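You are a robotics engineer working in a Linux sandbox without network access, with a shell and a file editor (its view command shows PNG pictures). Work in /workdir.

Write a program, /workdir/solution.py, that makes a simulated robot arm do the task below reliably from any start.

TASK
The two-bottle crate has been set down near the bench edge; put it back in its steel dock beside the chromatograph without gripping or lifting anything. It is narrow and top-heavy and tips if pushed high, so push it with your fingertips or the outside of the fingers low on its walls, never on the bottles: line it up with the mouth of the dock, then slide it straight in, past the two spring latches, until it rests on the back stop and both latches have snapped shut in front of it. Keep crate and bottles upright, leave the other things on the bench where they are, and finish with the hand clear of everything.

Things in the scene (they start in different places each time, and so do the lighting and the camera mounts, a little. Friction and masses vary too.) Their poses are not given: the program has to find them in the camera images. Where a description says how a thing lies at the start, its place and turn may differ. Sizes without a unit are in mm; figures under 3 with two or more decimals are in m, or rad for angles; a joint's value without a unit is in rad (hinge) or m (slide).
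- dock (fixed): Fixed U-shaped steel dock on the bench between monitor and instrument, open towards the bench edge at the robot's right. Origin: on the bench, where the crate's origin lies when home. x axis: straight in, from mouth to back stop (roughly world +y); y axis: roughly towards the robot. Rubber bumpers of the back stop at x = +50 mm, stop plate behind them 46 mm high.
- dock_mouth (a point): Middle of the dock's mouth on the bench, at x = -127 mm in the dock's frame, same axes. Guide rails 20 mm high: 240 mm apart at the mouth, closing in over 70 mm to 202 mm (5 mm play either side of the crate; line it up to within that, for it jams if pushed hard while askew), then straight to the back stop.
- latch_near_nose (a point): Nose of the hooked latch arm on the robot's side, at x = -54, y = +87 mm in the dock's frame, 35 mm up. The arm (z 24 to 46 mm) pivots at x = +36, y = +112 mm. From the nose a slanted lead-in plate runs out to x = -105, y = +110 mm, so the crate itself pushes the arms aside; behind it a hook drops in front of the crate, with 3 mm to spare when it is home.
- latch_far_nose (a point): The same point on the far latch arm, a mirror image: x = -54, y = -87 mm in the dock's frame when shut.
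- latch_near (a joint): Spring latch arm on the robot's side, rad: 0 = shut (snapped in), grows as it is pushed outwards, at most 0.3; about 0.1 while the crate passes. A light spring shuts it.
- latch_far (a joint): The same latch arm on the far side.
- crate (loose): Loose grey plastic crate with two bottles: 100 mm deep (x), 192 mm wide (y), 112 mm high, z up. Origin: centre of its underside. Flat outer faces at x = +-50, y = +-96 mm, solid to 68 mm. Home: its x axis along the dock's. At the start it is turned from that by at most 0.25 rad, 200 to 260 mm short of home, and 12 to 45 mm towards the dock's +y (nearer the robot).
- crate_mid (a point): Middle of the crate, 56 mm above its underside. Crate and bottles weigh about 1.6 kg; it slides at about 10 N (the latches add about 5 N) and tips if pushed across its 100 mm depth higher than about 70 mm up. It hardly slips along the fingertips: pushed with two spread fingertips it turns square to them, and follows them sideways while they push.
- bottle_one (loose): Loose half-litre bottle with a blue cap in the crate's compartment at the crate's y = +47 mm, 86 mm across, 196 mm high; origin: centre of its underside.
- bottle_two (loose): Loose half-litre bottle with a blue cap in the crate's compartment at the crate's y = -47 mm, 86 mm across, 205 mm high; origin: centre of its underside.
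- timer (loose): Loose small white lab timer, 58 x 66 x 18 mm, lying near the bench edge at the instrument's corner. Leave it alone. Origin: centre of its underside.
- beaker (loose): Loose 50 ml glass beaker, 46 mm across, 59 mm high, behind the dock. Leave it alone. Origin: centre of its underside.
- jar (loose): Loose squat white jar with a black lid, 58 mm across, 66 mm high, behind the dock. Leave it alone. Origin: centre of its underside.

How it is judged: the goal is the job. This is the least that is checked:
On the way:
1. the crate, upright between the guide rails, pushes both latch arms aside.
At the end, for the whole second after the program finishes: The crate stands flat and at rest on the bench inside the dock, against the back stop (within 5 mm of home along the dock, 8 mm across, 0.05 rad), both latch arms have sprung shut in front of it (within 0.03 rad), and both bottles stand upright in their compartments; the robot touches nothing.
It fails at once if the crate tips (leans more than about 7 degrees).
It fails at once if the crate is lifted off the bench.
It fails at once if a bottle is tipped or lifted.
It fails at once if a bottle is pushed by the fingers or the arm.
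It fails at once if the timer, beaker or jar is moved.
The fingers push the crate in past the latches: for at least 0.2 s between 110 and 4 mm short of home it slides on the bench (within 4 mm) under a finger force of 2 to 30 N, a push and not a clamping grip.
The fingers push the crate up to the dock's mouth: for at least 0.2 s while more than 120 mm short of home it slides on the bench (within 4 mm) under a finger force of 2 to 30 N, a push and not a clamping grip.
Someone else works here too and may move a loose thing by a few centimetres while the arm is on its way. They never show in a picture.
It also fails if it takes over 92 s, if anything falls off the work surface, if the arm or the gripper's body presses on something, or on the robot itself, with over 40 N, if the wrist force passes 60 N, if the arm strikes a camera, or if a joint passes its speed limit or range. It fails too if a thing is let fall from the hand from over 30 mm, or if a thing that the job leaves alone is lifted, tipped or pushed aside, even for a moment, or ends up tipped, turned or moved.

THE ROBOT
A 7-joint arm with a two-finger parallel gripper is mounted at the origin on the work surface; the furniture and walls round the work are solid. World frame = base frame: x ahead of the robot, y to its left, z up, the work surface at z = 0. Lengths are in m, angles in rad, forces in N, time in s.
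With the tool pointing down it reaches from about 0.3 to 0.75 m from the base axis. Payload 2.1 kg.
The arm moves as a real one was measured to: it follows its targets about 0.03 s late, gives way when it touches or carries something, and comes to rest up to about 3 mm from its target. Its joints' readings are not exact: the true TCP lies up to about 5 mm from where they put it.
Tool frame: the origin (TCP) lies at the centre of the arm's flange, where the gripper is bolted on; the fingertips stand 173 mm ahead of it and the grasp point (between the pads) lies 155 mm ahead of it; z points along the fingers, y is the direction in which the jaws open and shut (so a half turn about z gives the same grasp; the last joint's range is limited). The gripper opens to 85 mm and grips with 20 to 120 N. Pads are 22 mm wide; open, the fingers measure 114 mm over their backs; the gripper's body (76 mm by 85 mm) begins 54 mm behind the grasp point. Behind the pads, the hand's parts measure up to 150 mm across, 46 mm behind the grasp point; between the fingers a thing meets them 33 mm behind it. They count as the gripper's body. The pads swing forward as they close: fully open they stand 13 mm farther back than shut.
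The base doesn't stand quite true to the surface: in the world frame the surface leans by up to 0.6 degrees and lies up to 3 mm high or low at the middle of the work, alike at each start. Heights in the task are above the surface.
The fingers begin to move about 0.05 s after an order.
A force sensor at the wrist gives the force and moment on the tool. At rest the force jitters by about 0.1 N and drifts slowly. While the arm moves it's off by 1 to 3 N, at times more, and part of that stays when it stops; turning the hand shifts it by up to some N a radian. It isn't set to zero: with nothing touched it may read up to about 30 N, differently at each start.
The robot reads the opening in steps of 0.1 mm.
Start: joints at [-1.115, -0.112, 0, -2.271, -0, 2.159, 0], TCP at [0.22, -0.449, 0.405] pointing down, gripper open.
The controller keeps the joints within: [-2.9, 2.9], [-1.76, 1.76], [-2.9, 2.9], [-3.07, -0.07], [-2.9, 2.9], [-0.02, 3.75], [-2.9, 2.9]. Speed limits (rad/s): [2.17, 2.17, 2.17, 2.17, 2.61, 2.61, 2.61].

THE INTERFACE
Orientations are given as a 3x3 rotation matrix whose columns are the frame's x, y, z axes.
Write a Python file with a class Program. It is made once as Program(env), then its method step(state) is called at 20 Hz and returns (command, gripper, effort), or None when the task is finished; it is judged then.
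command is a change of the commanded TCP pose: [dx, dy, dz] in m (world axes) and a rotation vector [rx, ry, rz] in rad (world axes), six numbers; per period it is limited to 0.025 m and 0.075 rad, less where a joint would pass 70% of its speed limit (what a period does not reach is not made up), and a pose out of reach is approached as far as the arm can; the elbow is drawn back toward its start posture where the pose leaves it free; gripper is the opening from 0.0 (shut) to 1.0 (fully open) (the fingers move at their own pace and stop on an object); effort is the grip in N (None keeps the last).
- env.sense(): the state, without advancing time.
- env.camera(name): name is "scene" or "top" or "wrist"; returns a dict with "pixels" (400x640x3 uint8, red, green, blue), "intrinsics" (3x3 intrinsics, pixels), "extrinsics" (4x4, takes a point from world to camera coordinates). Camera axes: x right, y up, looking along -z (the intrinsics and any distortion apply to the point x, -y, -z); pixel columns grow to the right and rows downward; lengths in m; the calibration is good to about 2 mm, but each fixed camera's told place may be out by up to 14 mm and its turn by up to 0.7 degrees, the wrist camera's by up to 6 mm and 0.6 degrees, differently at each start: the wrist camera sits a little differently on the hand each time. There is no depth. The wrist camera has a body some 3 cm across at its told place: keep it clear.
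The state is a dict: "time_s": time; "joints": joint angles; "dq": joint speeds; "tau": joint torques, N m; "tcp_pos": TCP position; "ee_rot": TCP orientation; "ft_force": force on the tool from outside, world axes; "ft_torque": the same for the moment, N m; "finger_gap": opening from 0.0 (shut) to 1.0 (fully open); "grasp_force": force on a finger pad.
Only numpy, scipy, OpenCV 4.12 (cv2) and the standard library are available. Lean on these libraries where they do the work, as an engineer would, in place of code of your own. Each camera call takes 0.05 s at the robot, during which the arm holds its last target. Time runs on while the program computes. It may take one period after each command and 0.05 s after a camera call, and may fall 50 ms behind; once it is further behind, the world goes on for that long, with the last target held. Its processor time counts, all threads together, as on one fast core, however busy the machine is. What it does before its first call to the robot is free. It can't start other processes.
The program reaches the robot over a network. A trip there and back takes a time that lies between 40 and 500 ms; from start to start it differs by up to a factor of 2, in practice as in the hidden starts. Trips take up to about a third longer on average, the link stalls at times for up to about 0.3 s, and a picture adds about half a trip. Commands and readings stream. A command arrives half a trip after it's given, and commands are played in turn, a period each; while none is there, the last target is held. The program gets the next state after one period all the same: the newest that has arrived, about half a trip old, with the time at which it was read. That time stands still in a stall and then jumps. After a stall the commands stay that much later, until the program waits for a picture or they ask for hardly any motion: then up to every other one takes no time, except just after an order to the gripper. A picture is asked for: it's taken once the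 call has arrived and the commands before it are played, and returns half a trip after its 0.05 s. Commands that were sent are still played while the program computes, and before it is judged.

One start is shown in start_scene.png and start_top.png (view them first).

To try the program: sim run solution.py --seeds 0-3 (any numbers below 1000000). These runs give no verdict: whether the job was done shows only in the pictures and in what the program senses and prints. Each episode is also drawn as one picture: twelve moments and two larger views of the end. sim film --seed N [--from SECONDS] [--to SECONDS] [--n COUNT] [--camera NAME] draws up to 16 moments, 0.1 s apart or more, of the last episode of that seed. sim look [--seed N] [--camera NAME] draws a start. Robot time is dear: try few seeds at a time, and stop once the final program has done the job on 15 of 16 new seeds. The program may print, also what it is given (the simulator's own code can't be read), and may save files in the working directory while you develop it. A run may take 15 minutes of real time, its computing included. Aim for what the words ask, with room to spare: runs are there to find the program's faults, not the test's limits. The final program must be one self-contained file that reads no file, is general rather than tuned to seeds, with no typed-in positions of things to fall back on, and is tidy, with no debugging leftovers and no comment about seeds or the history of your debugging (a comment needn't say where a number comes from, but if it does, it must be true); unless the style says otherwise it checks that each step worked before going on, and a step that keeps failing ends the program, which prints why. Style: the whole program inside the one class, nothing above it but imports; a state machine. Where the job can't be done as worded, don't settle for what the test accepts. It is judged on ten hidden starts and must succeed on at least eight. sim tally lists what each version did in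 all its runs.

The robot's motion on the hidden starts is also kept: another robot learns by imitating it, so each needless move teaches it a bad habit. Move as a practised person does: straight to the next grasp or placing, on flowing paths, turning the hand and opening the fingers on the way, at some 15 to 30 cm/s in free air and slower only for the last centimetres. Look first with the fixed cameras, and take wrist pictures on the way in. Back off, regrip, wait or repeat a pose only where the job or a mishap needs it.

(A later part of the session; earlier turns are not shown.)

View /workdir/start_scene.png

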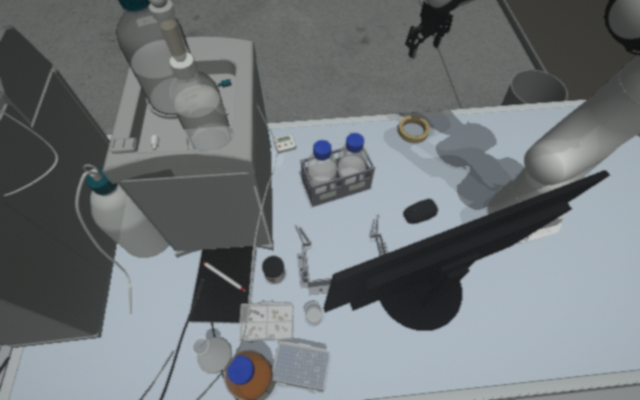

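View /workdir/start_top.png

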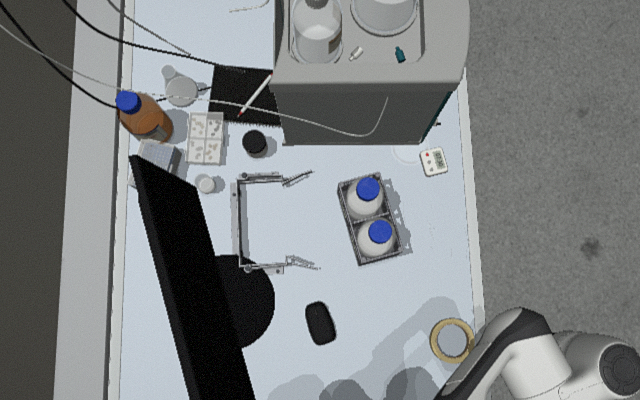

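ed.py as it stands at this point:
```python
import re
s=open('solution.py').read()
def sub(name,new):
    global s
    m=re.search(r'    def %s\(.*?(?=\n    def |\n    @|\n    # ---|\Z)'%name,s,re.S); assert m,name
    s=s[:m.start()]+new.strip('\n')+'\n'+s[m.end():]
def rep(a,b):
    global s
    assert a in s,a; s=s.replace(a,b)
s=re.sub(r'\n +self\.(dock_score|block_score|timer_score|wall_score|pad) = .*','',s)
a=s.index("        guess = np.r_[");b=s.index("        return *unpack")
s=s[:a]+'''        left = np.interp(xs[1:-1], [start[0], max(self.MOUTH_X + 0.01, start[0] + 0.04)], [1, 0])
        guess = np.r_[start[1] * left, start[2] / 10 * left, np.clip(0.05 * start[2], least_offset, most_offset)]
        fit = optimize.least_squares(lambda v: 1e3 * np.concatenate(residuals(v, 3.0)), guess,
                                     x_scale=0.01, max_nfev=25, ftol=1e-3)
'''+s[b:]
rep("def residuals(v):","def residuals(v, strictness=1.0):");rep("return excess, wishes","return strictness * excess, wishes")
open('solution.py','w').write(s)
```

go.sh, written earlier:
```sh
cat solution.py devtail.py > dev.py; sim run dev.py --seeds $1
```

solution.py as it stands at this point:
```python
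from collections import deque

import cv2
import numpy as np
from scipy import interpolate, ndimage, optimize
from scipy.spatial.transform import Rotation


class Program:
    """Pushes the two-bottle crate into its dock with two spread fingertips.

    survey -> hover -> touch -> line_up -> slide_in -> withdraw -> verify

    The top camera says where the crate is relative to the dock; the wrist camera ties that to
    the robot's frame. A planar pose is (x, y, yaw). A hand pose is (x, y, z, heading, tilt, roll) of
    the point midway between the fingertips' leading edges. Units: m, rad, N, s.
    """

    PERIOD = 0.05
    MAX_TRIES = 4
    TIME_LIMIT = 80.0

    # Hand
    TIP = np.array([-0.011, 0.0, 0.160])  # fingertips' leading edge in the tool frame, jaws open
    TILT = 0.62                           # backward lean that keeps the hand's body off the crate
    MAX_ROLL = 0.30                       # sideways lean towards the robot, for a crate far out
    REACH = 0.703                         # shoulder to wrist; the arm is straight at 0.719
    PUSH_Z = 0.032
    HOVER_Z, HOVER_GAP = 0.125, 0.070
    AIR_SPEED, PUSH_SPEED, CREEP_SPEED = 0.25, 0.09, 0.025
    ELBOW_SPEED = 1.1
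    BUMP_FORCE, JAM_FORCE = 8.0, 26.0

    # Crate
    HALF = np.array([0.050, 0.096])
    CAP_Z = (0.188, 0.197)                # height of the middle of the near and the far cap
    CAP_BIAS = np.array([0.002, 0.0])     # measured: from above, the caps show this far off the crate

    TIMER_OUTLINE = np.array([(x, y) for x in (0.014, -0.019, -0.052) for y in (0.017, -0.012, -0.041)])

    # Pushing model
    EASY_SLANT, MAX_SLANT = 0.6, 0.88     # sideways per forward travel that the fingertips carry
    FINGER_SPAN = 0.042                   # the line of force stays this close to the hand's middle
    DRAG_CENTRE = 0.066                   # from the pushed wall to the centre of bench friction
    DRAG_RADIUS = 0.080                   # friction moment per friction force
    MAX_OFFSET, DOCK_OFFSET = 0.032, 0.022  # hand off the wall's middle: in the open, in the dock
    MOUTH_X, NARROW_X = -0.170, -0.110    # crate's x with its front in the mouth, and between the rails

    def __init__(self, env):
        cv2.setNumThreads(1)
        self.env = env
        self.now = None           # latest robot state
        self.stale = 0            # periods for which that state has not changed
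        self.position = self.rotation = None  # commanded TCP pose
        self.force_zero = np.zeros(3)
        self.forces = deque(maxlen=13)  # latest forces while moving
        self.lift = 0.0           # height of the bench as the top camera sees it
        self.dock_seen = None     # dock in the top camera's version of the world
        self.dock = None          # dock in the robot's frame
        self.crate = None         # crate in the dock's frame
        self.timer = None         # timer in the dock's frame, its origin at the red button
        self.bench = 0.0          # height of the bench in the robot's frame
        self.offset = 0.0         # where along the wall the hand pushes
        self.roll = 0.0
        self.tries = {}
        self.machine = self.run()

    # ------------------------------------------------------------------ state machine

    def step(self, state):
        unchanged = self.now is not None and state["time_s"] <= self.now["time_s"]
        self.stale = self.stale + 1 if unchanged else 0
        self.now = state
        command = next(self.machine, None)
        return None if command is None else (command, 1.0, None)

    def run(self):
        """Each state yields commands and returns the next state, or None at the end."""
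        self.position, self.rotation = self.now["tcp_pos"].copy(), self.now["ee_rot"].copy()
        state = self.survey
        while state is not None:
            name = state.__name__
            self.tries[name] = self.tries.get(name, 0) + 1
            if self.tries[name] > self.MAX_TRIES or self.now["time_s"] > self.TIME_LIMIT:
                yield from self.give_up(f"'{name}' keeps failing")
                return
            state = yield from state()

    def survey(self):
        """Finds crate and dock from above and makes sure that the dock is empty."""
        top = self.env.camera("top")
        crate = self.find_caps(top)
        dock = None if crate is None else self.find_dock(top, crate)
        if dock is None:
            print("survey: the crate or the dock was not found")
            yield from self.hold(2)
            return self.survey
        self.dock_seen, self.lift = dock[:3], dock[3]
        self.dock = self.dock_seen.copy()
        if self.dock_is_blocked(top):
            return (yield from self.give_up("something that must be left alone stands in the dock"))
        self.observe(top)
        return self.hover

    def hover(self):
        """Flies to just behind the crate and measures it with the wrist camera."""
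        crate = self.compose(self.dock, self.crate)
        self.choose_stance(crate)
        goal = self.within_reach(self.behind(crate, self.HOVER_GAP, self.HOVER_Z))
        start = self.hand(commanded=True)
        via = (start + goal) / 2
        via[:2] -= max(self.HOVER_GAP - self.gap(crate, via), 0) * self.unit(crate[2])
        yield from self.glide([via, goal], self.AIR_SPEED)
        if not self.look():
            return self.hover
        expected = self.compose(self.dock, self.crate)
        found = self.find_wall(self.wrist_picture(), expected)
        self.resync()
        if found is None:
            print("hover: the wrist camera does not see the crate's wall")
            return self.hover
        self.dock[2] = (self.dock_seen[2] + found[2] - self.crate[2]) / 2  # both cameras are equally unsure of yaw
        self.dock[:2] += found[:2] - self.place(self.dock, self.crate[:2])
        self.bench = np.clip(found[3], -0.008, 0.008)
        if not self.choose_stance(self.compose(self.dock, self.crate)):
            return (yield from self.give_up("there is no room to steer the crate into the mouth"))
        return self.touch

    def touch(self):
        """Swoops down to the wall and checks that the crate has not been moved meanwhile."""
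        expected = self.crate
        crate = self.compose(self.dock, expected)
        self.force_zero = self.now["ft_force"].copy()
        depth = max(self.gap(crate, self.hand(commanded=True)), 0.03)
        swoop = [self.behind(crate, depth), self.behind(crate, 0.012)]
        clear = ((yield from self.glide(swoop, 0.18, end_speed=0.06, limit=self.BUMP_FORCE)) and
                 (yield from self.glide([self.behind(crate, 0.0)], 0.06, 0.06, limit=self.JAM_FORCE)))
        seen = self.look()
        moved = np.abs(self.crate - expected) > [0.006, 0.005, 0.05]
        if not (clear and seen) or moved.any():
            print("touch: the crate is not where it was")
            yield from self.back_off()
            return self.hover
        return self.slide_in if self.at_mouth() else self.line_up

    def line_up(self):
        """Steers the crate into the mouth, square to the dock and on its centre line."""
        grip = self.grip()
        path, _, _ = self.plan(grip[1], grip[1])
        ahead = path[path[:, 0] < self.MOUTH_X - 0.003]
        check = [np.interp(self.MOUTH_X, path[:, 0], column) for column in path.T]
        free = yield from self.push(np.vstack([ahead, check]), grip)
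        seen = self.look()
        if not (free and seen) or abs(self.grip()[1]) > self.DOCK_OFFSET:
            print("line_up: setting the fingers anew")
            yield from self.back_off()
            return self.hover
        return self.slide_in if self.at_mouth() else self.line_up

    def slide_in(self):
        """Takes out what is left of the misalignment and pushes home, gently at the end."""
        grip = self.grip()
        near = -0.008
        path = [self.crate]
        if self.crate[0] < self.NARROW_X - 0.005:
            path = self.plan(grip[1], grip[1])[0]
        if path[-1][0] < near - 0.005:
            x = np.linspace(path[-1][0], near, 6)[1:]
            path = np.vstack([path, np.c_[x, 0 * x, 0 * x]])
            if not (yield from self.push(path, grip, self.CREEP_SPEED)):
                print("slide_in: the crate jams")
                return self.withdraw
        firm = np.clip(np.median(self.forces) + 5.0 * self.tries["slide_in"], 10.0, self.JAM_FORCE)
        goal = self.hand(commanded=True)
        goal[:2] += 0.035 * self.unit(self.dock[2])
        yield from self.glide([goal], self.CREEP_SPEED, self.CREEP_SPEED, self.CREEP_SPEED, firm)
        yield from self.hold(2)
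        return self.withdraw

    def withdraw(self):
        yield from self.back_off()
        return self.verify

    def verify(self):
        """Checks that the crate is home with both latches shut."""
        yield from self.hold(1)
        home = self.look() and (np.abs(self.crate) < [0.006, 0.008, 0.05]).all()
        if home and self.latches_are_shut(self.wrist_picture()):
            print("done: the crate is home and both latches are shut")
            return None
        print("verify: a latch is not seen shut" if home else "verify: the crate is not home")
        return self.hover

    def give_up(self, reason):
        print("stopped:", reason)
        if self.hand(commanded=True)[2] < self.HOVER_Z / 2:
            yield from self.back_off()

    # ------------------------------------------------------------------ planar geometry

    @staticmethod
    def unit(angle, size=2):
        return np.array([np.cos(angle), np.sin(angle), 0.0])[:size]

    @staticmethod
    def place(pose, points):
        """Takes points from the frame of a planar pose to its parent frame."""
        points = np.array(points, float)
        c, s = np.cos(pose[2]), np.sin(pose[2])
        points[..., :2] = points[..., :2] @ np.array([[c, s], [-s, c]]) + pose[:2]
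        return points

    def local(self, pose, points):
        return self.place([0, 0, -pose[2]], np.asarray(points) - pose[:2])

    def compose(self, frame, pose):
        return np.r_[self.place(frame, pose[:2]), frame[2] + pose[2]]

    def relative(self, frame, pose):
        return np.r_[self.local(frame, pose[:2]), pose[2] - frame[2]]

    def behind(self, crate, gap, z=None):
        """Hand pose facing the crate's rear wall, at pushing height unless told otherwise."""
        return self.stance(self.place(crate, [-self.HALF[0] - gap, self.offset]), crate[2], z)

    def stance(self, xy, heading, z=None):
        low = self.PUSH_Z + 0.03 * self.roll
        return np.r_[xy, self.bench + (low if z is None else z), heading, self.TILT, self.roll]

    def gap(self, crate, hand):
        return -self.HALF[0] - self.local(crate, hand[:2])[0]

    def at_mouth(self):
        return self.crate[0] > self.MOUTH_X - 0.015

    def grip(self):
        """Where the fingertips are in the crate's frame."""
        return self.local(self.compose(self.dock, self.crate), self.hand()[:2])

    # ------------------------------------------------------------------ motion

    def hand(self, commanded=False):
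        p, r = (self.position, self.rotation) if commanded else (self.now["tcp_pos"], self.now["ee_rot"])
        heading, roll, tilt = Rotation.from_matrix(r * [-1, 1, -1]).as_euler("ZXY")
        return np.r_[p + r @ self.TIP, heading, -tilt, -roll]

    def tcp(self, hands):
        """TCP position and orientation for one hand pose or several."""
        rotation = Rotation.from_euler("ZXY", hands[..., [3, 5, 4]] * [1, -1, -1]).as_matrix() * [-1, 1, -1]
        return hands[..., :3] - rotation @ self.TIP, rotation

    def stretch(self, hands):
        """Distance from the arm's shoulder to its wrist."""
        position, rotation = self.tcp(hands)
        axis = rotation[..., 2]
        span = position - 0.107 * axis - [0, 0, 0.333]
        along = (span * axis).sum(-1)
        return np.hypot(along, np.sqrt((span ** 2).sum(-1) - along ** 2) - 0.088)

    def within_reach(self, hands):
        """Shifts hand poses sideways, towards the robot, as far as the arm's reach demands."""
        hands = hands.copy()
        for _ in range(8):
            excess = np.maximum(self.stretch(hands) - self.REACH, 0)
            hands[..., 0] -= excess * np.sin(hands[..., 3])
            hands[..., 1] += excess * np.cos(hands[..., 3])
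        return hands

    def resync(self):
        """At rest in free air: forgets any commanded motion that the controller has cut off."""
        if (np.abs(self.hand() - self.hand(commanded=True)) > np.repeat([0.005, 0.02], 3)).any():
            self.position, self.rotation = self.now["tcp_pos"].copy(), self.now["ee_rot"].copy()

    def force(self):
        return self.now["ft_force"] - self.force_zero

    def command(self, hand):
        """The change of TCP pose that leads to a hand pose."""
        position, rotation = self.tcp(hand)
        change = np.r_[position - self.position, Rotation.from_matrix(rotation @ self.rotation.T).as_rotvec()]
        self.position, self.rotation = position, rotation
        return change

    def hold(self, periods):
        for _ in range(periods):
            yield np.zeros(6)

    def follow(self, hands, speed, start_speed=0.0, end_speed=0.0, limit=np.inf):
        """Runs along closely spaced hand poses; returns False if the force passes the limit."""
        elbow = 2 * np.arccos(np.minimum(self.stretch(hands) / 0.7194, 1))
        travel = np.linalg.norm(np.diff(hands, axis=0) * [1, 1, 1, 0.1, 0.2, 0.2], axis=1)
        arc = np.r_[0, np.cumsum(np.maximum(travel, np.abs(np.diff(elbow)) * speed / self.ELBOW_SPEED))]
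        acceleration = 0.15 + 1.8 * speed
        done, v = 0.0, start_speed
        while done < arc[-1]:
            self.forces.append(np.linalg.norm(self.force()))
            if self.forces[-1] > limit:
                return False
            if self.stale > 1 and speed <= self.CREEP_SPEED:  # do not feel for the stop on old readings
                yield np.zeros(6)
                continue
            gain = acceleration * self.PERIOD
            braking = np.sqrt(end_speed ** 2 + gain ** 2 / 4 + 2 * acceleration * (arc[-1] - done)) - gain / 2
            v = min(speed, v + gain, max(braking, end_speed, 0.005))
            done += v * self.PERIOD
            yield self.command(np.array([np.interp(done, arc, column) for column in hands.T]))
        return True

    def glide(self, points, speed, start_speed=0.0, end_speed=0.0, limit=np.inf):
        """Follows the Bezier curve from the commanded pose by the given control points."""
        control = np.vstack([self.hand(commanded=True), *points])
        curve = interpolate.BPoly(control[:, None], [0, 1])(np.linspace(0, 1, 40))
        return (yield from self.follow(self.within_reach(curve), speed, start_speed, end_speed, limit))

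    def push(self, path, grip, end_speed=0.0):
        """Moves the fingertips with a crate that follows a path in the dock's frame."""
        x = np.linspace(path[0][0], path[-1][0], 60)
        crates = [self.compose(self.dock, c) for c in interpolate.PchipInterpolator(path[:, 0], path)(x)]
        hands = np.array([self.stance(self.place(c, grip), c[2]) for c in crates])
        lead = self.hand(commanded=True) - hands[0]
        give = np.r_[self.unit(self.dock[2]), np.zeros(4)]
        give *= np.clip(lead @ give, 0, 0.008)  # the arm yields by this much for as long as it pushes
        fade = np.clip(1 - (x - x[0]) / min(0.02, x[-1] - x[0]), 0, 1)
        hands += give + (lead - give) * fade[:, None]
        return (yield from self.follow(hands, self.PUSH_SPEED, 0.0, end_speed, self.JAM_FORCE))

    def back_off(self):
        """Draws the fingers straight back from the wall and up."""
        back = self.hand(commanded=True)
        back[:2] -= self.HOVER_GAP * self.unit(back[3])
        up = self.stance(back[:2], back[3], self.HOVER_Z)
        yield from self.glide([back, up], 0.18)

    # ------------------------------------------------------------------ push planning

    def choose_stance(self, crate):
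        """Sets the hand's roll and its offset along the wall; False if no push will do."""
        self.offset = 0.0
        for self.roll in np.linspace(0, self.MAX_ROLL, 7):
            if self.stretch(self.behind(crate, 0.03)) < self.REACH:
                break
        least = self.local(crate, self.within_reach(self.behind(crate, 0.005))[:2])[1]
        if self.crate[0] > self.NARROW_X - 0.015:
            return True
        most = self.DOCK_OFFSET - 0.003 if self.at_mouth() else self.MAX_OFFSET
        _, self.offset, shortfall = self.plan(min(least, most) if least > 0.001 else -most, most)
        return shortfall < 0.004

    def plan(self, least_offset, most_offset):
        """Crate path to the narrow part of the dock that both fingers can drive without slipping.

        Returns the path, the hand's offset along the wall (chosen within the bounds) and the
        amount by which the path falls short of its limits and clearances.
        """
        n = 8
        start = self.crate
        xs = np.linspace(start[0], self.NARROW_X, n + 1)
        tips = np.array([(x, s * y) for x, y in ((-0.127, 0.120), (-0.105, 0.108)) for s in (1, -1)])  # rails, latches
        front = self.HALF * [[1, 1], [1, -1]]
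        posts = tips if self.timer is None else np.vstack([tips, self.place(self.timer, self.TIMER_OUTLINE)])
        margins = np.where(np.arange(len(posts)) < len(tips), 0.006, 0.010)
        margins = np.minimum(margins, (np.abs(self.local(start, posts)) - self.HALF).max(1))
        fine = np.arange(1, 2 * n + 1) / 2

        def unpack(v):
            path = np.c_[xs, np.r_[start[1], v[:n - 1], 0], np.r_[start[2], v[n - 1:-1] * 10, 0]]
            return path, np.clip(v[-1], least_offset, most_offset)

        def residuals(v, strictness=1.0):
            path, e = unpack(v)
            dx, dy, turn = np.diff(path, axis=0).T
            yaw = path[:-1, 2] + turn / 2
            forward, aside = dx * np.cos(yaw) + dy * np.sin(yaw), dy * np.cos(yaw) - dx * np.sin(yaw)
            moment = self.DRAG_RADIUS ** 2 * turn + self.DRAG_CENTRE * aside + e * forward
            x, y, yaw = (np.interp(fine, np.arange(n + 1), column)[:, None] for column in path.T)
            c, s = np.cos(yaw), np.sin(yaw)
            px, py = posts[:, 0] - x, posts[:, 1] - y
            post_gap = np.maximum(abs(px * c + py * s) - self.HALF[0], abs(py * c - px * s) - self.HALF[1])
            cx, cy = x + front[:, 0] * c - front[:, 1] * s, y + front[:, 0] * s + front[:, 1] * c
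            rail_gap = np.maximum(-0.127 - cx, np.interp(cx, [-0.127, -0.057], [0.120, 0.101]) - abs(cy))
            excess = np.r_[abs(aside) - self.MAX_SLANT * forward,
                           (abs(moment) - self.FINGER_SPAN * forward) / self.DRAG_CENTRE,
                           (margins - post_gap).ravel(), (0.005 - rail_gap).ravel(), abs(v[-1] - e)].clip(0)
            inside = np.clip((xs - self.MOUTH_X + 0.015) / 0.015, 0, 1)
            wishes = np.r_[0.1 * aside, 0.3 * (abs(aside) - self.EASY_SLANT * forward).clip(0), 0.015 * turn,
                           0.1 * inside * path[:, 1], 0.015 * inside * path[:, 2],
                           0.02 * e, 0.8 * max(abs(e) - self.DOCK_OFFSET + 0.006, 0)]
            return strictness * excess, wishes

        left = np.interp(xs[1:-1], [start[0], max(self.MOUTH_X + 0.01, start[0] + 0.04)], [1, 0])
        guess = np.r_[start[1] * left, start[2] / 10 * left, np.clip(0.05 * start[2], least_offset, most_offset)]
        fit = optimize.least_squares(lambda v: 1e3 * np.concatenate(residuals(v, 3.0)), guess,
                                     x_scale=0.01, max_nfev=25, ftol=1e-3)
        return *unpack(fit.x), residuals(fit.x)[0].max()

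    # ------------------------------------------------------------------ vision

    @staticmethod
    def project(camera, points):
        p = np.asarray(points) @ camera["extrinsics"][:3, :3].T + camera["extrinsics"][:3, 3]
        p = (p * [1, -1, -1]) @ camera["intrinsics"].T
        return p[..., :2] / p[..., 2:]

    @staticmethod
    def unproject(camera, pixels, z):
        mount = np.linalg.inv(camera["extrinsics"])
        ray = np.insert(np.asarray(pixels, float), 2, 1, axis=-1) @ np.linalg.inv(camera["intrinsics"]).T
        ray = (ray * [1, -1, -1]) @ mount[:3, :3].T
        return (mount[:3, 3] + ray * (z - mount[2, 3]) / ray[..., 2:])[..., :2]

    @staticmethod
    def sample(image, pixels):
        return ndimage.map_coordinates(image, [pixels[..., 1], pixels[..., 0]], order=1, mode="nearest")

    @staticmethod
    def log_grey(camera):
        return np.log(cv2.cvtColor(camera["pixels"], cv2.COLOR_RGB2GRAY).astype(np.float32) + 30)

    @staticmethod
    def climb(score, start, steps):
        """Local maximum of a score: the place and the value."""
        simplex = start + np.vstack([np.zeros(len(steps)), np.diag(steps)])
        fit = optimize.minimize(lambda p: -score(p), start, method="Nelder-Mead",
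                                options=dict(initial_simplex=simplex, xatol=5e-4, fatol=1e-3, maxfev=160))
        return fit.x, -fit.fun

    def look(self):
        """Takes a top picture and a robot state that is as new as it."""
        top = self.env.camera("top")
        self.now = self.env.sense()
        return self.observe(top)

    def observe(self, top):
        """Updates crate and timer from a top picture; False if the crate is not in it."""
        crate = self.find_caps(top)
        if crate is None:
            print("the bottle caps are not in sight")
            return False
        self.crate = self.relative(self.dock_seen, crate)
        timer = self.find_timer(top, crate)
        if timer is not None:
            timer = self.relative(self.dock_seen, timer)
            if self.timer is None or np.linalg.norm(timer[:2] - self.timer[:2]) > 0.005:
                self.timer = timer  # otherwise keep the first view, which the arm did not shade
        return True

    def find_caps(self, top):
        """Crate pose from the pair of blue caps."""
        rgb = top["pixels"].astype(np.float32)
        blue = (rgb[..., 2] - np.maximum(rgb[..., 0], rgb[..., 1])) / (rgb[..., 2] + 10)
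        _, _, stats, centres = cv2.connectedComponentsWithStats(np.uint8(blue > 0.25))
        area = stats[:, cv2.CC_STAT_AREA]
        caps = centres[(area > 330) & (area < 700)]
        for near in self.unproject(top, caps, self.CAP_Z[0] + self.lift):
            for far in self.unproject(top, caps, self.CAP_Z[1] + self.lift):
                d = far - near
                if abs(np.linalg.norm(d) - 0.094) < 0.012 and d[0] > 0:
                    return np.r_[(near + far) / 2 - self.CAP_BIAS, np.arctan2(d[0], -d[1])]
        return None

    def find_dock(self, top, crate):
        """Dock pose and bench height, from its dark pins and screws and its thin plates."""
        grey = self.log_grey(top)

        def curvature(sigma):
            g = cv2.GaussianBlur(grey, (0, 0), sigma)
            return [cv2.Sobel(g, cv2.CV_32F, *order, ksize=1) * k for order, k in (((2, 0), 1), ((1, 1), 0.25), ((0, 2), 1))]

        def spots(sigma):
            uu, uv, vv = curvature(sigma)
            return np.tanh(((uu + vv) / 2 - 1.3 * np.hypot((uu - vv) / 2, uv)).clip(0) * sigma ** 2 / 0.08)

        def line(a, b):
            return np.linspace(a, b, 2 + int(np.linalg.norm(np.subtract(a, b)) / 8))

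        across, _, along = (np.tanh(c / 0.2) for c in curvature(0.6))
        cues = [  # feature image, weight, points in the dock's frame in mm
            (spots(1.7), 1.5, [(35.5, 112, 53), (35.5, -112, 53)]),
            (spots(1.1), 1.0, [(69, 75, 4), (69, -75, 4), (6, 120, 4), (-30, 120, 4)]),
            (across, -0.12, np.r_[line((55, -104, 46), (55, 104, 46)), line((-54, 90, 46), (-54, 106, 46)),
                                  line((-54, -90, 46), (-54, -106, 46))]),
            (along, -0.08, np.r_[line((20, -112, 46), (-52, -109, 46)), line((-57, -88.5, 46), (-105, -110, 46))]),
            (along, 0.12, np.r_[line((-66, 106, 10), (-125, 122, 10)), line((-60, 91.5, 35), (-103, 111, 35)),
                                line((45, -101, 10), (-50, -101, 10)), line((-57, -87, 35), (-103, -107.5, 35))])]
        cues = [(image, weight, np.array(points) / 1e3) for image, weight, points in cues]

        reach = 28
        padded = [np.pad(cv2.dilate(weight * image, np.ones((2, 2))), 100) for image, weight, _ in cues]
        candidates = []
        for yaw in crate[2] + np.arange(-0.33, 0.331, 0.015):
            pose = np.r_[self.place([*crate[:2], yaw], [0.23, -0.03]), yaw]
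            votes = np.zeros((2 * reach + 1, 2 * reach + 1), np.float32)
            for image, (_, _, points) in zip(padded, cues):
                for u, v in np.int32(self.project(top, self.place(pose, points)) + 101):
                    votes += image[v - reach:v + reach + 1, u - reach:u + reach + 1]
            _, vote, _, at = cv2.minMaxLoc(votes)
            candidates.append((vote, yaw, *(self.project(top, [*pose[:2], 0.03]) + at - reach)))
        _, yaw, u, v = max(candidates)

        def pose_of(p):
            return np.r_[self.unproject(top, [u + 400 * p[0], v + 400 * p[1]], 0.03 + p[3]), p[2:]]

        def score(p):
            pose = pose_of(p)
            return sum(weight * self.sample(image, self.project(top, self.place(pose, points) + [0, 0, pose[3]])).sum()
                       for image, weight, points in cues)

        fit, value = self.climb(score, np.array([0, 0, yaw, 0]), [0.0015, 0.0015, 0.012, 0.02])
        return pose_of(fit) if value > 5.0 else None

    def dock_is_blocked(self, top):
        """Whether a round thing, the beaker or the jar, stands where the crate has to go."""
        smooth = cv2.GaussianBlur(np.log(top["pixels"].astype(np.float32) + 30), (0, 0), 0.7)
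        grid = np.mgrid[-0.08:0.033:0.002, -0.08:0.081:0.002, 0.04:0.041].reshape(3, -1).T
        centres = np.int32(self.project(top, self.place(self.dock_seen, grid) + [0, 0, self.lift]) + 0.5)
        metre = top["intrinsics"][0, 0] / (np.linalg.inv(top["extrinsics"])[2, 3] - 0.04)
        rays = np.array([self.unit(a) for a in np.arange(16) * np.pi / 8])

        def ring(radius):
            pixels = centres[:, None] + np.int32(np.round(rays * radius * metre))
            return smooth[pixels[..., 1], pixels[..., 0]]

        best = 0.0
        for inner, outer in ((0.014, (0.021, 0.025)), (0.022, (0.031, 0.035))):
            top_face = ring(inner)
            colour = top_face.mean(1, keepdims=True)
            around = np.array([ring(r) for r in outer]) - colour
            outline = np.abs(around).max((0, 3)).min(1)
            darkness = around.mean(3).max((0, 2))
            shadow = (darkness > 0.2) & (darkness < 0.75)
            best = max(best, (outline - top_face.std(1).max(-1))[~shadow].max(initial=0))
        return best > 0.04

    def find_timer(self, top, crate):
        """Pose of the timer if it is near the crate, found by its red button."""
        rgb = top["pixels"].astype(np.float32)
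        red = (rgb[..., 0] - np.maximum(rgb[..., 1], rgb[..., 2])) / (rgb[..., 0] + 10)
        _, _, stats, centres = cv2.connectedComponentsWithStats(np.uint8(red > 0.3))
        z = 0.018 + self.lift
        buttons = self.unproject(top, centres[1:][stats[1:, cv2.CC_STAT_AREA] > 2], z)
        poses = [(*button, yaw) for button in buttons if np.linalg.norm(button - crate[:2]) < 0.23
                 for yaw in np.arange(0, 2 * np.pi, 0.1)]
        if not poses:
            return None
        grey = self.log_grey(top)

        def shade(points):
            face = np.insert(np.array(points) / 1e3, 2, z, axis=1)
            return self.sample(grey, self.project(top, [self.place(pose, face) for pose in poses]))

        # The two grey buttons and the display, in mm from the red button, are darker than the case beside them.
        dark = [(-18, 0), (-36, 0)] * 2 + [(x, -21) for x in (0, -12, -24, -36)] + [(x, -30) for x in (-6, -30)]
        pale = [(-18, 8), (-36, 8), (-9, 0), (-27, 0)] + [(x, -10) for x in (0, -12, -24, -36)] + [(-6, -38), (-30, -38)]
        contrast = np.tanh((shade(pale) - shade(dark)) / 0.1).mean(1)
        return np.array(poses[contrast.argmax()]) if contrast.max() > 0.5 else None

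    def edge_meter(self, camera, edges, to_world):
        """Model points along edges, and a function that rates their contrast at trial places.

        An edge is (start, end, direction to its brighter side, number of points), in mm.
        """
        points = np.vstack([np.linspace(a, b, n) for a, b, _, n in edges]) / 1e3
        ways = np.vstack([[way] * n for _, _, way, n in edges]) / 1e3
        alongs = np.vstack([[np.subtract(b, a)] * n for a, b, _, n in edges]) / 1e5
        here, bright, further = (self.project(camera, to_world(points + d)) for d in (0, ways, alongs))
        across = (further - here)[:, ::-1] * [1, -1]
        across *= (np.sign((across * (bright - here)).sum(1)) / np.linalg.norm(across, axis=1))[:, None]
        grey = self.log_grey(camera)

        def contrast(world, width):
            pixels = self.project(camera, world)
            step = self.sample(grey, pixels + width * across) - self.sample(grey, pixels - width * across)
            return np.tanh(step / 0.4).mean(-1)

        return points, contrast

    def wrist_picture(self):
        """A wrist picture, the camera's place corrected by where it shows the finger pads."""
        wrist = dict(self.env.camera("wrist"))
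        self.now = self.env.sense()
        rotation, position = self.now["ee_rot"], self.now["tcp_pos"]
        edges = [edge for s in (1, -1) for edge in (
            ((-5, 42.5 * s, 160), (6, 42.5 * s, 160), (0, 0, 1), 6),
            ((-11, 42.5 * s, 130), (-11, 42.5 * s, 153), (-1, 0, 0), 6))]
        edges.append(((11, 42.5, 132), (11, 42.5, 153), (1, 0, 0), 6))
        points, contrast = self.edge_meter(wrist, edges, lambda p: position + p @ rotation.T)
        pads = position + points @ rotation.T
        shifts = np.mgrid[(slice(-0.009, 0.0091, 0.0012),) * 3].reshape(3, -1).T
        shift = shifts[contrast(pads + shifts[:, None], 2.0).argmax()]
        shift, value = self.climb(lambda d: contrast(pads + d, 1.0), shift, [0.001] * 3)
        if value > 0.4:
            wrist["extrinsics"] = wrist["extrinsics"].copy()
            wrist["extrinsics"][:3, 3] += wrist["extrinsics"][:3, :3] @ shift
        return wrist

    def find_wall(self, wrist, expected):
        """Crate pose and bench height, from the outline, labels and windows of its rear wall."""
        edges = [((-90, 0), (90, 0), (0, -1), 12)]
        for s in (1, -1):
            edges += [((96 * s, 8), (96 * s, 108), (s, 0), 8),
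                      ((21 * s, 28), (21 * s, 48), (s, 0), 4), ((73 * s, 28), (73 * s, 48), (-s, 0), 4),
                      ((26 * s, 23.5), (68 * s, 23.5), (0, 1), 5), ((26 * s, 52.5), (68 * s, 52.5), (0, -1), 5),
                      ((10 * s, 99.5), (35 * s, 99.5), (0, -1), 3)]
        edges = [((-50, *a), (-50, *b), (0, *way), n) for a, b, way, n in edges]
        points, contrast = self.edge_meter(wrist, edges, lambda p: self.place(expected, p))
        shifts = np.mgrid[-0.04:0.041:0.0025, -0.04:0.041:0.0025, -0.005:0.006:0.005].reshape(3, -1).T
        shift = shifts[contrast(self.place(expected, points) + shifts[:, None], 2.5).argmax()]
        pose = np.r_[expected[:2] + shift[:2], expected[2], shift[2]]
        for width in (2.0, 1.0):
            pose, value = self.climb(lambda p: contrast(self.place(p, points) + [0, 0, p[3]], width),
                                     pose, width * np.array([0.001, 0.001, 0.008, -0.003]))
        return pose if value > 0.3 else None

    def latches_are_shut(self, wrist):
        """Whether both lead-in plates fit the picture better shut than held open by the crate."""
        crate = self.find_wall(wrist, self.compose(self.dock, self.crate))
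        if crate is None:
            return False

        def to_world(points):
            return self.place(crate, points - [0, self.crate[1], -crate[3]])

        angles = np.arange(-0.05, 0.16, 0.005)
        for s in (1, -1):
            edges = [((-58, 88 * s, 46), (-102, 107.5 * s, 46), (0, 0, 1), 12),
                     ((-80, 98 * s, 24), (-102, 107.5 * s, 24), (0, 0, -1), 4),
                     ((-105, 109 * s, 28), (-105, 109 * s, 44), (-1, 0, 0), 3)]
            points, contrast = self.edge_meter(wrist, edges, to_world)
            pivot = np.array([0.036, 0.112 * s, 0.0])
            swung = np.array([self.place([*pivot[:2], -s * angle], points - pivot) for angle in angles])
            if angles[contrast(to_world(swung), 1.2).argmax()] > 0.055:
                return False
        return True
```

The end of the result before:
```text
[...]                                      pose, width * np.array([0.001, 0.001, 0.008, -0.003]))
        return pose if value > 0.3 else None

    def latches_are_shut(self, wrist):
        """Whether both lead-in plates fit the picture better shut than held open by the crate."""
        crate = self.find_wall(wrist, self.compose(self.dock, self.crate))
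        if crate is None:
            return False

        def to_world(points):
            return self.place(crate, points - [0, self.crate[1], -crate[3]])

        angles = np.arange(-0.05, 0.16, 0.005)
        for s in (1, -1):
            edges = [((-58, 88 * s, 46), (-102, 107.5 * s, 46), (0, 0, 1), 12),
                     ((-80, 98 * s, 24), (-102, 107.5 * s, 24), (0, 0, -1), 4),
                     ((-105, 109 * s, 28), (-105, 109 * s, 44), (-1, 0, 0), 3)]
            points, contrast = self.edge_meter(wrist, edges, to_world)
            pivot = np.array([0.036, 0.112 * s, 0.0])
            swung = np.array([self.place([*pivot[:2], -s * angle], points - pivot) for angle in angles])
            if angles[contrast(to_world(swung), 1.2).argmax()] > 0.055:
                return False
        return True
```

```bash
cd /workdir; cat ed1.py > ed.py; cat >> ed.py <<'E'
rep("    PUSH_Z = 0.032\n","    PUSH_Z = 0.037                        # low on the wall, yet the fingertips pass over the timer\n")
rep("low = self.PUSH_Z + 0.03 * self.roll","low = self.PUSH_Z + 0.015 * self.roll  # rolling dips the near finger")
rep('''    def unit(angle, size=2):
        return np.array([np.cos(angle), np.sin(angle), 0.0])[:size]''','''    def unit(angle):
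        return np.array([np.cos(angle), np.sin(angle)])''')
rep('''    ELBOW_SPEED = 1.1
''','''    ELBOW_SPEED = 1.1                     # rad/s, below the rate at which the controller cuts commands
''')
rep('''            return [cv2.Sobel(g, cv2.CV_32F, *order, ksize=1) * k for order, k in (((2, 0), 1), ((1, 1), 0.25), ((0, 2), 1))]
''','''            return [cv2.Sobel(g, cv2.CV_32F, du, dv, ksize=1, scale=k)
                    for du, dv, k in ((2, 0, 1), (1, 1, 0.25), (0, 2, 1))]
''')
rep('''        pale = [(-18, 8), (-36, 8), (-9, 0), (-27, 0)] + [(x, -10) for x in (0, -12, -24, -36)] + [(-6, -38), (-30, -38)]
''','''        pale = [(-18, 8), (-36, 8), (-9, 0), (-27, 0), *((x, -10) for x in (0, -12, -24, -36)), (-6, -38), (-30, -38)]
''')
rep('''the robot's frame. A planar pose is (x, y, yaw). A hand pose is (x, y, z, heading, tilt, roll) of
    the point midway between the fingertips' leading edges. Units: m, rad, N, s.''','''the robot's frame. A planar pose is (x, y, yaw). A hand pose is (x, y, z, heading, tilt, roll)
    of the point midway between the fingertips' leading edges. Units: m, rad, N, s.''')
rep('''    # Crate
''','''    # Crate and timer
''')
rep('''off the crate

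    TIMER''','''off the crate
    TIMER''')
rep('''    def withdraw(self):
''','''    def withdraw(self):
        """Takes the hand clear, to where the wrist camera sees the latches."""
''')
rep('''    def give_up(self, reason):
''','''    def give_up(self, reason):
        """Says why the job ends here, and takes the hand clear if it is down at the crate."""
''')
rep('''        reach = 28
''','''        # Coarse: the cues vote for the dock's place ahead of the crate, at each possible yaw.
        reach = 28
''')
rep('''        def pose_of(p):
''','''        # Fine: sideways shifts, yaw and height together.
        def pose_of(p):
''')
open('solution.py','w').write(s)
E
python3 ed.py; rm d/r_*; sh go.sh 13,63,74,57,21 | cut -c1-150 | grep -v drawn
cat solution.py devtail.py > exp.py; cat >> exp.py <<'E'
Dev=Program
class Program(Dev):
    def touch(s):
        if s.tries['touch']==1: s.crate=s.crate+([.03,0,0] if s.crate[2]>0 else [.005,-.03,.05])
        return (yield from Dev.touch(s))
E
sim run exp.py --seeds 78,3 | cut -c1-150
```

```text
seed 13: ran (14.54 s, 0.25 s of it while the program computed)
  peaks (forces smoothed over 0.04 s; joint_speed as a share of its limit): {'wrist_N': 19.27, 'joint_speed': 0.24}
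  printed:
    t 0.00 crate [-207.6   46.   160.6] grip [-290.1  241.1] dyaw 0.452 F [-1.5 12.1  3.4] err [0. 0. 0. 0. 0. 0.] q4 -2.27
     plan e 32.0 short 2.3 roll 0.00
    t 2.16 crate [-207.6   46.   161. ] grip [-120.7   32.1] dyaw -0.001 F [-1.3 11.8  3.5] err [ 0. -1. -1. -1. -4. -0.] q4 -1.96
     wall [-6.1 -5.5  7.4  2.4]
     plan e 32.0 short 2.3 roll 0.00
    t 3.92 crate [-207.6   45.9  159.4] grip [-50.3  31.6] dyaw 0.003 F [-0.3  0.3  0.1] err [ 0. -0. -1.  1. -2. -2.] q4 -2.14
     plan e 31.6 short 2.2 roll 0.00
    t 4.97 crate [-173.7   20.5   47.6] grip [-49.5  29.8] dyaw -0.000 F [-3.2 -2.3  0.9] err [-2. -3. -0.  3. -3. -4.] q4 -2.20
    line_up: setting the fingers anew
     plan e 16.2 short 1.1 roll 0.00
    t 6.52 crate [-173.7   20.4   47.7] grip [-120.2   14.5] dyaw -0.002 F [ 0.9  0.6 -0.5] err [ 2. -0. -1. -2. -0.  1.] q4 -2.01
     wall [-0.4 -0.1  2.7  2. ]
     plan e 16.2 short 1.1 roll 0.00
    t 8.35 crate [-173.7   20.4   46.8] grip [-50.   15.7] dyaw 0.002 F [-0.2  0.5 -0.1] err [ 0. -0. -1.  1. -2. -2.] q4 -2.15
     plan e 15.7 short 1.1 roll 0.00
    t 12.89 crate [-0.9 -1.1  2.7] grip [-104.8   16.6] dyaw -0.005 F [ 0.1  0.2 -0. ] err [ 0. -0.  0. -2. -0.  1.] q4 -2.29
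     wall [-0.8 -0.2  2.1  1.8]
    done: the crate is home and both latches are shut
    id 29847 {'survey': 1, 'hover': 2, 'touch': 2, 'line_up': 1, 'slide_in': 1, 'withdraw': 1, 'verify': 1}
seed 63: ran (11.32 s, 0.12 s of it while the program computed)
  peaks (forces smoothed over 0.04 s; joint_speed as a share of its limit): {'wrist_N': 15.78, 'joint_speed': 0.3}
  printed:
    t 0.00 crate [-201.9   42.  -210. ] grip [-286.4  196. ] dyaw 0.697 F [-6.  -1.2 -1.9] err [0. 0. 0. 0. 0. 0.] q4 -2.27
     plan e 0.0 short 1.8 roll 0.00
    t 2.19 crate [-201.9   42.  -208.2] grip [-120.1    0.4] dyaw -0.001 F [-5.7 -1.1 -2.2] err [-0. -0. -1.  0. -3. -2.] q4 -1.86
     wall [16.  22.4 -1.1  5.1]
     plan e 0.0 short 2.1 roll 0.00
    t 4.15 crate [-201.7   42.  -206.5] grip [-50.9  -0.5] dyaw -0.002 F [ 0.1 -0.1  0.7] err [ 0. -1. -1. -0. -4. -2.] q4 -2.02
     plan e -0.5 short 2.1 roll 0.00
    t 5.33 crate [-170.9   14.3  -30.1] grip [-50.9  -3.1] dyaw -0.005 F [-1.8 -1.   0.2] err [-1. -2. -0. -0. -5. -0.] q4 -1.87
     plan e -3.1 short 0.0 roll 0.00
    t 9.67 crate [ 0.8 -1.1  1. ] grip [-108.5   -2.4] dyaw -0.004 F [ 0. -0. -0.] err [ 1. -1.  0. -3. -0.  2.] q4 -2.03
     wall [-1.  -1.5  4.4  4.2]
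    done: the crate is home and both latches are shut
    id 66754 {'survey': 1, 'hover': 1, 'touch': 1, 'line_up': 1, 'slide_in': 1, 'withdraw': 1, 'verify': 1}
seed 74: ran (15.57 s, 0.3 s of it while the program computed)
  peaks (forces smoothed over 0.04 s; joint_speed as a share of its limit): {'wrist_N': 17.28, 'joint_speed': 0.56}
  printed:
    t 0.00 crate [-201.3   37.8  233.1] grip [-15.2 302.8] dyaw 0.152 F [ 0.1 -0.2 -4.4] err [0. 0. 0. 0. 0. 0.] q4 -2.27
     plan e 32.0 short 2.5 roll 0.30
    t 2.25 crate [-201.3   37.7  232.7] grip [-121.3  113.1] dyaw -0.002 F [-0.4 -0.2 -4.5] err [-1. -2. -2. -2. -2. -3.] q4 -0.88
     wall [17.9 23.1  3.4  1.7]
     plan e 32.0 short 2.5 roll 0.25
    t 4.45 crate [-201.3   37.7  234.2] grip [-50.9  32. ] dyaw -0.002 F [0.4 0.6 0.9] err [ 0. -1. -0. -1. -4. -6.] q4 -1.28
     plan e 32.0 short 0.7 roll 0.25
    t 5.57 crate [-172.3   21.1  173.7] grip [-50.5  31.7] dyaw -0.009 F [-1.3 -3.   0.3] err [-1. -3. -0.  2. -6. -5.] q4 -1.44
    line_up: setting the fingers anew
     plan e 19.0 short 2.0 roll 0.05
    t 7.46 crate [-172.2   20.9  174.2] grip [-120.4   68.9] dyaw -0.003 F [-0.1  0.4 -0.2] err [ 0. -0. -0. -2. -2. -0.] q4 -0.89
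     wall [-3.9 -2.1 -2.8  2.5]
     plan e 19.0 short 1.6 roll 0.05
    t 9.28 crate [-172.2   20.9  177.3] grip [-50.5  19. ] dyaw -0.004 F [-0.2  0.3  0.6] err [ 0. -0. -1. -1. -3. -4.] q4 -1.24
     plan e 19.0 short 1.7 roll 0.05
    t 13.91 crate [0.6 1.  3. ] grip [-104.1   17.8] dyaw -0.005 F [-0.3 -0.2  0. ] err [ 1. -0. -0. -2. -1.  2.] q4 -1.79
     wall [-1.2  0.7  1.9  0.6]
    done: the crate is home and both latches are shut
    id 68208 {'survey': 1, 'hover': 2, 'touch': 2, 'line_up': 1, 'slide_in': 1, 'withdraw': 1, 'verify': 1}
seed 57: ran (11.67 s, 0.18 s of it while the program computed)
  peaks (forces smoothed over 0.04 s; joint_speed as a share of its limit): {'wrist_N': 16.54, 'joint_speed': 0.51}
  printed:
    t 0.00 crate [-259.8   35.8   63.4] grip [-82.7 314.6] dyaw 0.338 F [-1.1 -7.5 -0. ] err [0. 0. 0. 0. 0. 0.] q4 -2.27
     plan e 0.0 short 0.0 roll 0.05
    t 2.25 crate [-259.8   35.9   64.6] grip [-120.8   55.2] dyaw -0.002 F [-1.1 -7.5 -0.4] err [ 0. -1. -1. -1. -3. -1.] q4 -0.89
     wall [0.9 2.5 2.7 1.5]
     plan e 0.0 short 0.0 roll 0.05
    t 4.10 crate [-259.7   35.8   65.2] grip [-50.3  -0. ] dyaw -0.002 F [ 0.7 -0.1  0.7] err [ 0. -0. -1. -1. -3. -4.] q4 -1.17
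     plan e -0.0 short 0.0 roll 0.05
    t 5.76 crate [-174.5    6.9    3.8] grip [-48.9  -0.1] dyaw -0.003 F [-0.3 -3.3  1.5] err [-1. -3. -0.  1. -7. -3.] q4 -1.52
     plan e -0.1 short 0.0 roll 0.05
    t 10.04 crate [-0.4 -1.5 -2.9] grip [-104.9    0.6] dyaw 0.000 F [0.3 0.2 0.6] err [ 1. -0.  0. -2. -1.  1.] q4 -1.85
     wall [-2.7  0.2  8.2  1. ]
    done: the crate is home and both latches are shut
    id 39059 {'survey': 1, 'hover': 1, 'touch': 1, 'line_up': 1, 'slide_in': 1, 'withdraw': 1, 'verify': 1}
seed 21: ran (1.52 s)
  peaks (forces smoothed over 0.04 s; joint_speed as a share of its limit): {'wrist_N': 0.05, 'joint_speed': 0.0}
  printed:
    stopped: something that must be left alone stands in the dock
    id 70619 {'survey': 1}
5 run
seed 78: ran (19.25 s, 0.23 s of it while the program computed)
  peaks (forces smoothed over 0.04 s; joint_speed as a share of its limit): {'wrist_N': 17.58, 'joint_speed': 0.51}
  printed:
    t 0.00 crate [-255.2   42.1  231.9] grip [-72.2 295.6] dyaw 0.297 F [-1.2  0.6  3. ] err [0. 0. 0. 0. 0. 0.] q4 -2.27
     plan e 15.1 short 0.0 roll 0.00
    t 2.36 crate [-255.2   42.1  234. ] grip [-120.8   60.7] dyaw -0.002 F [-1.6  0.5  3.2] err [-0. -1. -1. -0. -3. -1.] q4 -0.89
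     wall [-13.5   2.8   7.2   1.5]
     plan e 15.3 short 0.0 roll 0.00
    t 4.42 crate [-231.6   49.3  228.8] grip [-48.1   6.8] dyaw 0.004 F [ 0.1 -2.6  1.2] err [ 0. -3.  0. -1. -6. -2.] q4 -1.44
    touch: the crate is not where it was
     plan e 32.0 short 0.0 roll 0.00
    t 6.19 crate [-231.4   49.4  232.1] grip [-120.5   32.6] dyaw -0.004 F [0.4 0.7 0. ] err [-0. -0.  1. -1.  1.  1.] q4 -1.09
     wall [-1.6  0.  11.9  1.1]
     plan e 32.0 short 0.0 roll 0.00
    t 8.05 crate [-231.2   49.3  228.4] grip [-50.8  31.8] dyaw 0.004 F [0.1 0.2 0. ] err [ 0. -0. -0.  0. -3. -3.] q4 -1.51
     plan e 31.8 short 0.0 roll 0.00
    t 9.48 crate [-173.7   17.5   28.4] grip [-48.8  30.1] dyaw -0.004 F [-1.5 -1.8  0.1] err [-1. -2. -1.  1. -5. -4.] q4 -1.76
    line_up: setting the fingers anew
     plan e 12.8 short 0.0 roll 0.00
    t 11.17 crate [-173.8   17.5   28.2] grip [-120.   11.] dyaw -0.002 F [-0.1  0.6 -0.1] err [ 2. -0. -1. -2. -2.  1.] q4 -1.44
     wall [1.9 1.6 7.6 0.7]
     plan e 12.8 short 0.0 roll 0.00
    t 13.07 crate [-173.7   17.5   29. ] grip [-50.8  12.4] dyaw -0.001 F [0.1 0.3 0.1] err [ 0. -1. -1. -0. -4. -1.] q4 -1.69
     plan e 12.4 short 0.0 roll 0.00
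    t 17.53 crate [-2.5  0.9 -7.6] grip [-105.9   10.2] dyaw 0.005 F [ 0.3  0.1 -0.3] err [ 1. -0.  0. -3. -1.  2.] q4 -1.95
     wall [ 0.9 -1.4  8.9  0.5]
    done: the crate is home and both latches are shut
    id 66570 {'survey': 1, 'hover': 3, 'touch': 3, 'line_up': 1, 'slide_in': 1, 'withdraw': 1, 'verify': 1}
seed 3: ran (14.87 s, 0.17 s of it while the program computed)
  peaks (forces smoothed over 0.04 s; joint_speed as a share of its limit): {'wrist_N': 17.04, 'joint_speed': 0.43}
  printed:
    t 0.00 crate [-248.2   40.4  -96.2] grip [-148.3  237.6] dyaw 0.641 F [2.6 0.1 0.5] err [0. 0. 0. 0. 0. 0.] q4 -2.27
     plan e 0.0 short 0.0 roll 0.00
    t 2.00 crate [-248.3   40.4  -96.4] grip [-120.7   -0.6] dyaw -0.001 F [ 2.5 -0.3  0.3] err [ 0. -1. -1. -1. -4. -0.] q4 -1.22
     wall [ 2.1 13.8 -3.9  1.1]
     plan e 0.0 short 0.0 roll 0.00
    t 3.88 crate [-243.8   42.   -51.2] grip [-49.4 -33.2] dyaw 0.003 F [ 0.9 -1.1  0.7] err [ 1. -2.  0. -2. -5.  0.] q4 -1.42
    touch: the crate is not where it was
     plan e 0.0 short 0.0 roll 0.00
    t 5.68 crate [-243.3   42.1  -45.2] grip [-120.4    0.7] dyaw -0.006 F [0.2 0.5 0.2] err [-0.  0. -0.  0. -1. -2.] q4 -1.26
     wall [-0.7 -0.9  2.2  1. ]
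     plan e 0.0 short 0.0 roll 0.00
    t 7.45 crate [-243.3   42.2  -45.3] grip [-50.2  -0.6] dyaw 0.001 F [-0.2  0.1  0.3] err [ 0. -0. -0.  1. -3. -2.] q4 -1.55
     plan e -0.6 short 0.0 roll 0.00
    t 8.89 crate [-173.5    7.1   -9.1] grip [-49.2  -0.7] dyaw -0.007 F [-0.6 -2.6  0.3] err [-1. -3. -0.  1. -6. -2.] q4 -1.64
     plan e -0.7 short 0.0 roll 0.00
    t 13.23 crate [ 0.4 -0.5  2.7] grip [-105.2   -0.4] dyaw -0.005 F [-0.  -0.2 -0.3] err [ 0. -0.  0. -2. -1.  2.] q4 -1.90
     wall [ 0.2 -0.7 -0.   1.3]
    done: the crate is home and both latches are shut
    id 55646 {'survey': 1, 'hover': 2, 'touch': 2, 'line_up': 1, 'slide_in': 1, 'withdraw': 1, 'verify': 1}
seed 3 drawn, picture: /workdir/pics/film_31_3.png
seed 78 drawn, picture: /workdir/pics/film_31_78.png
2 run
```

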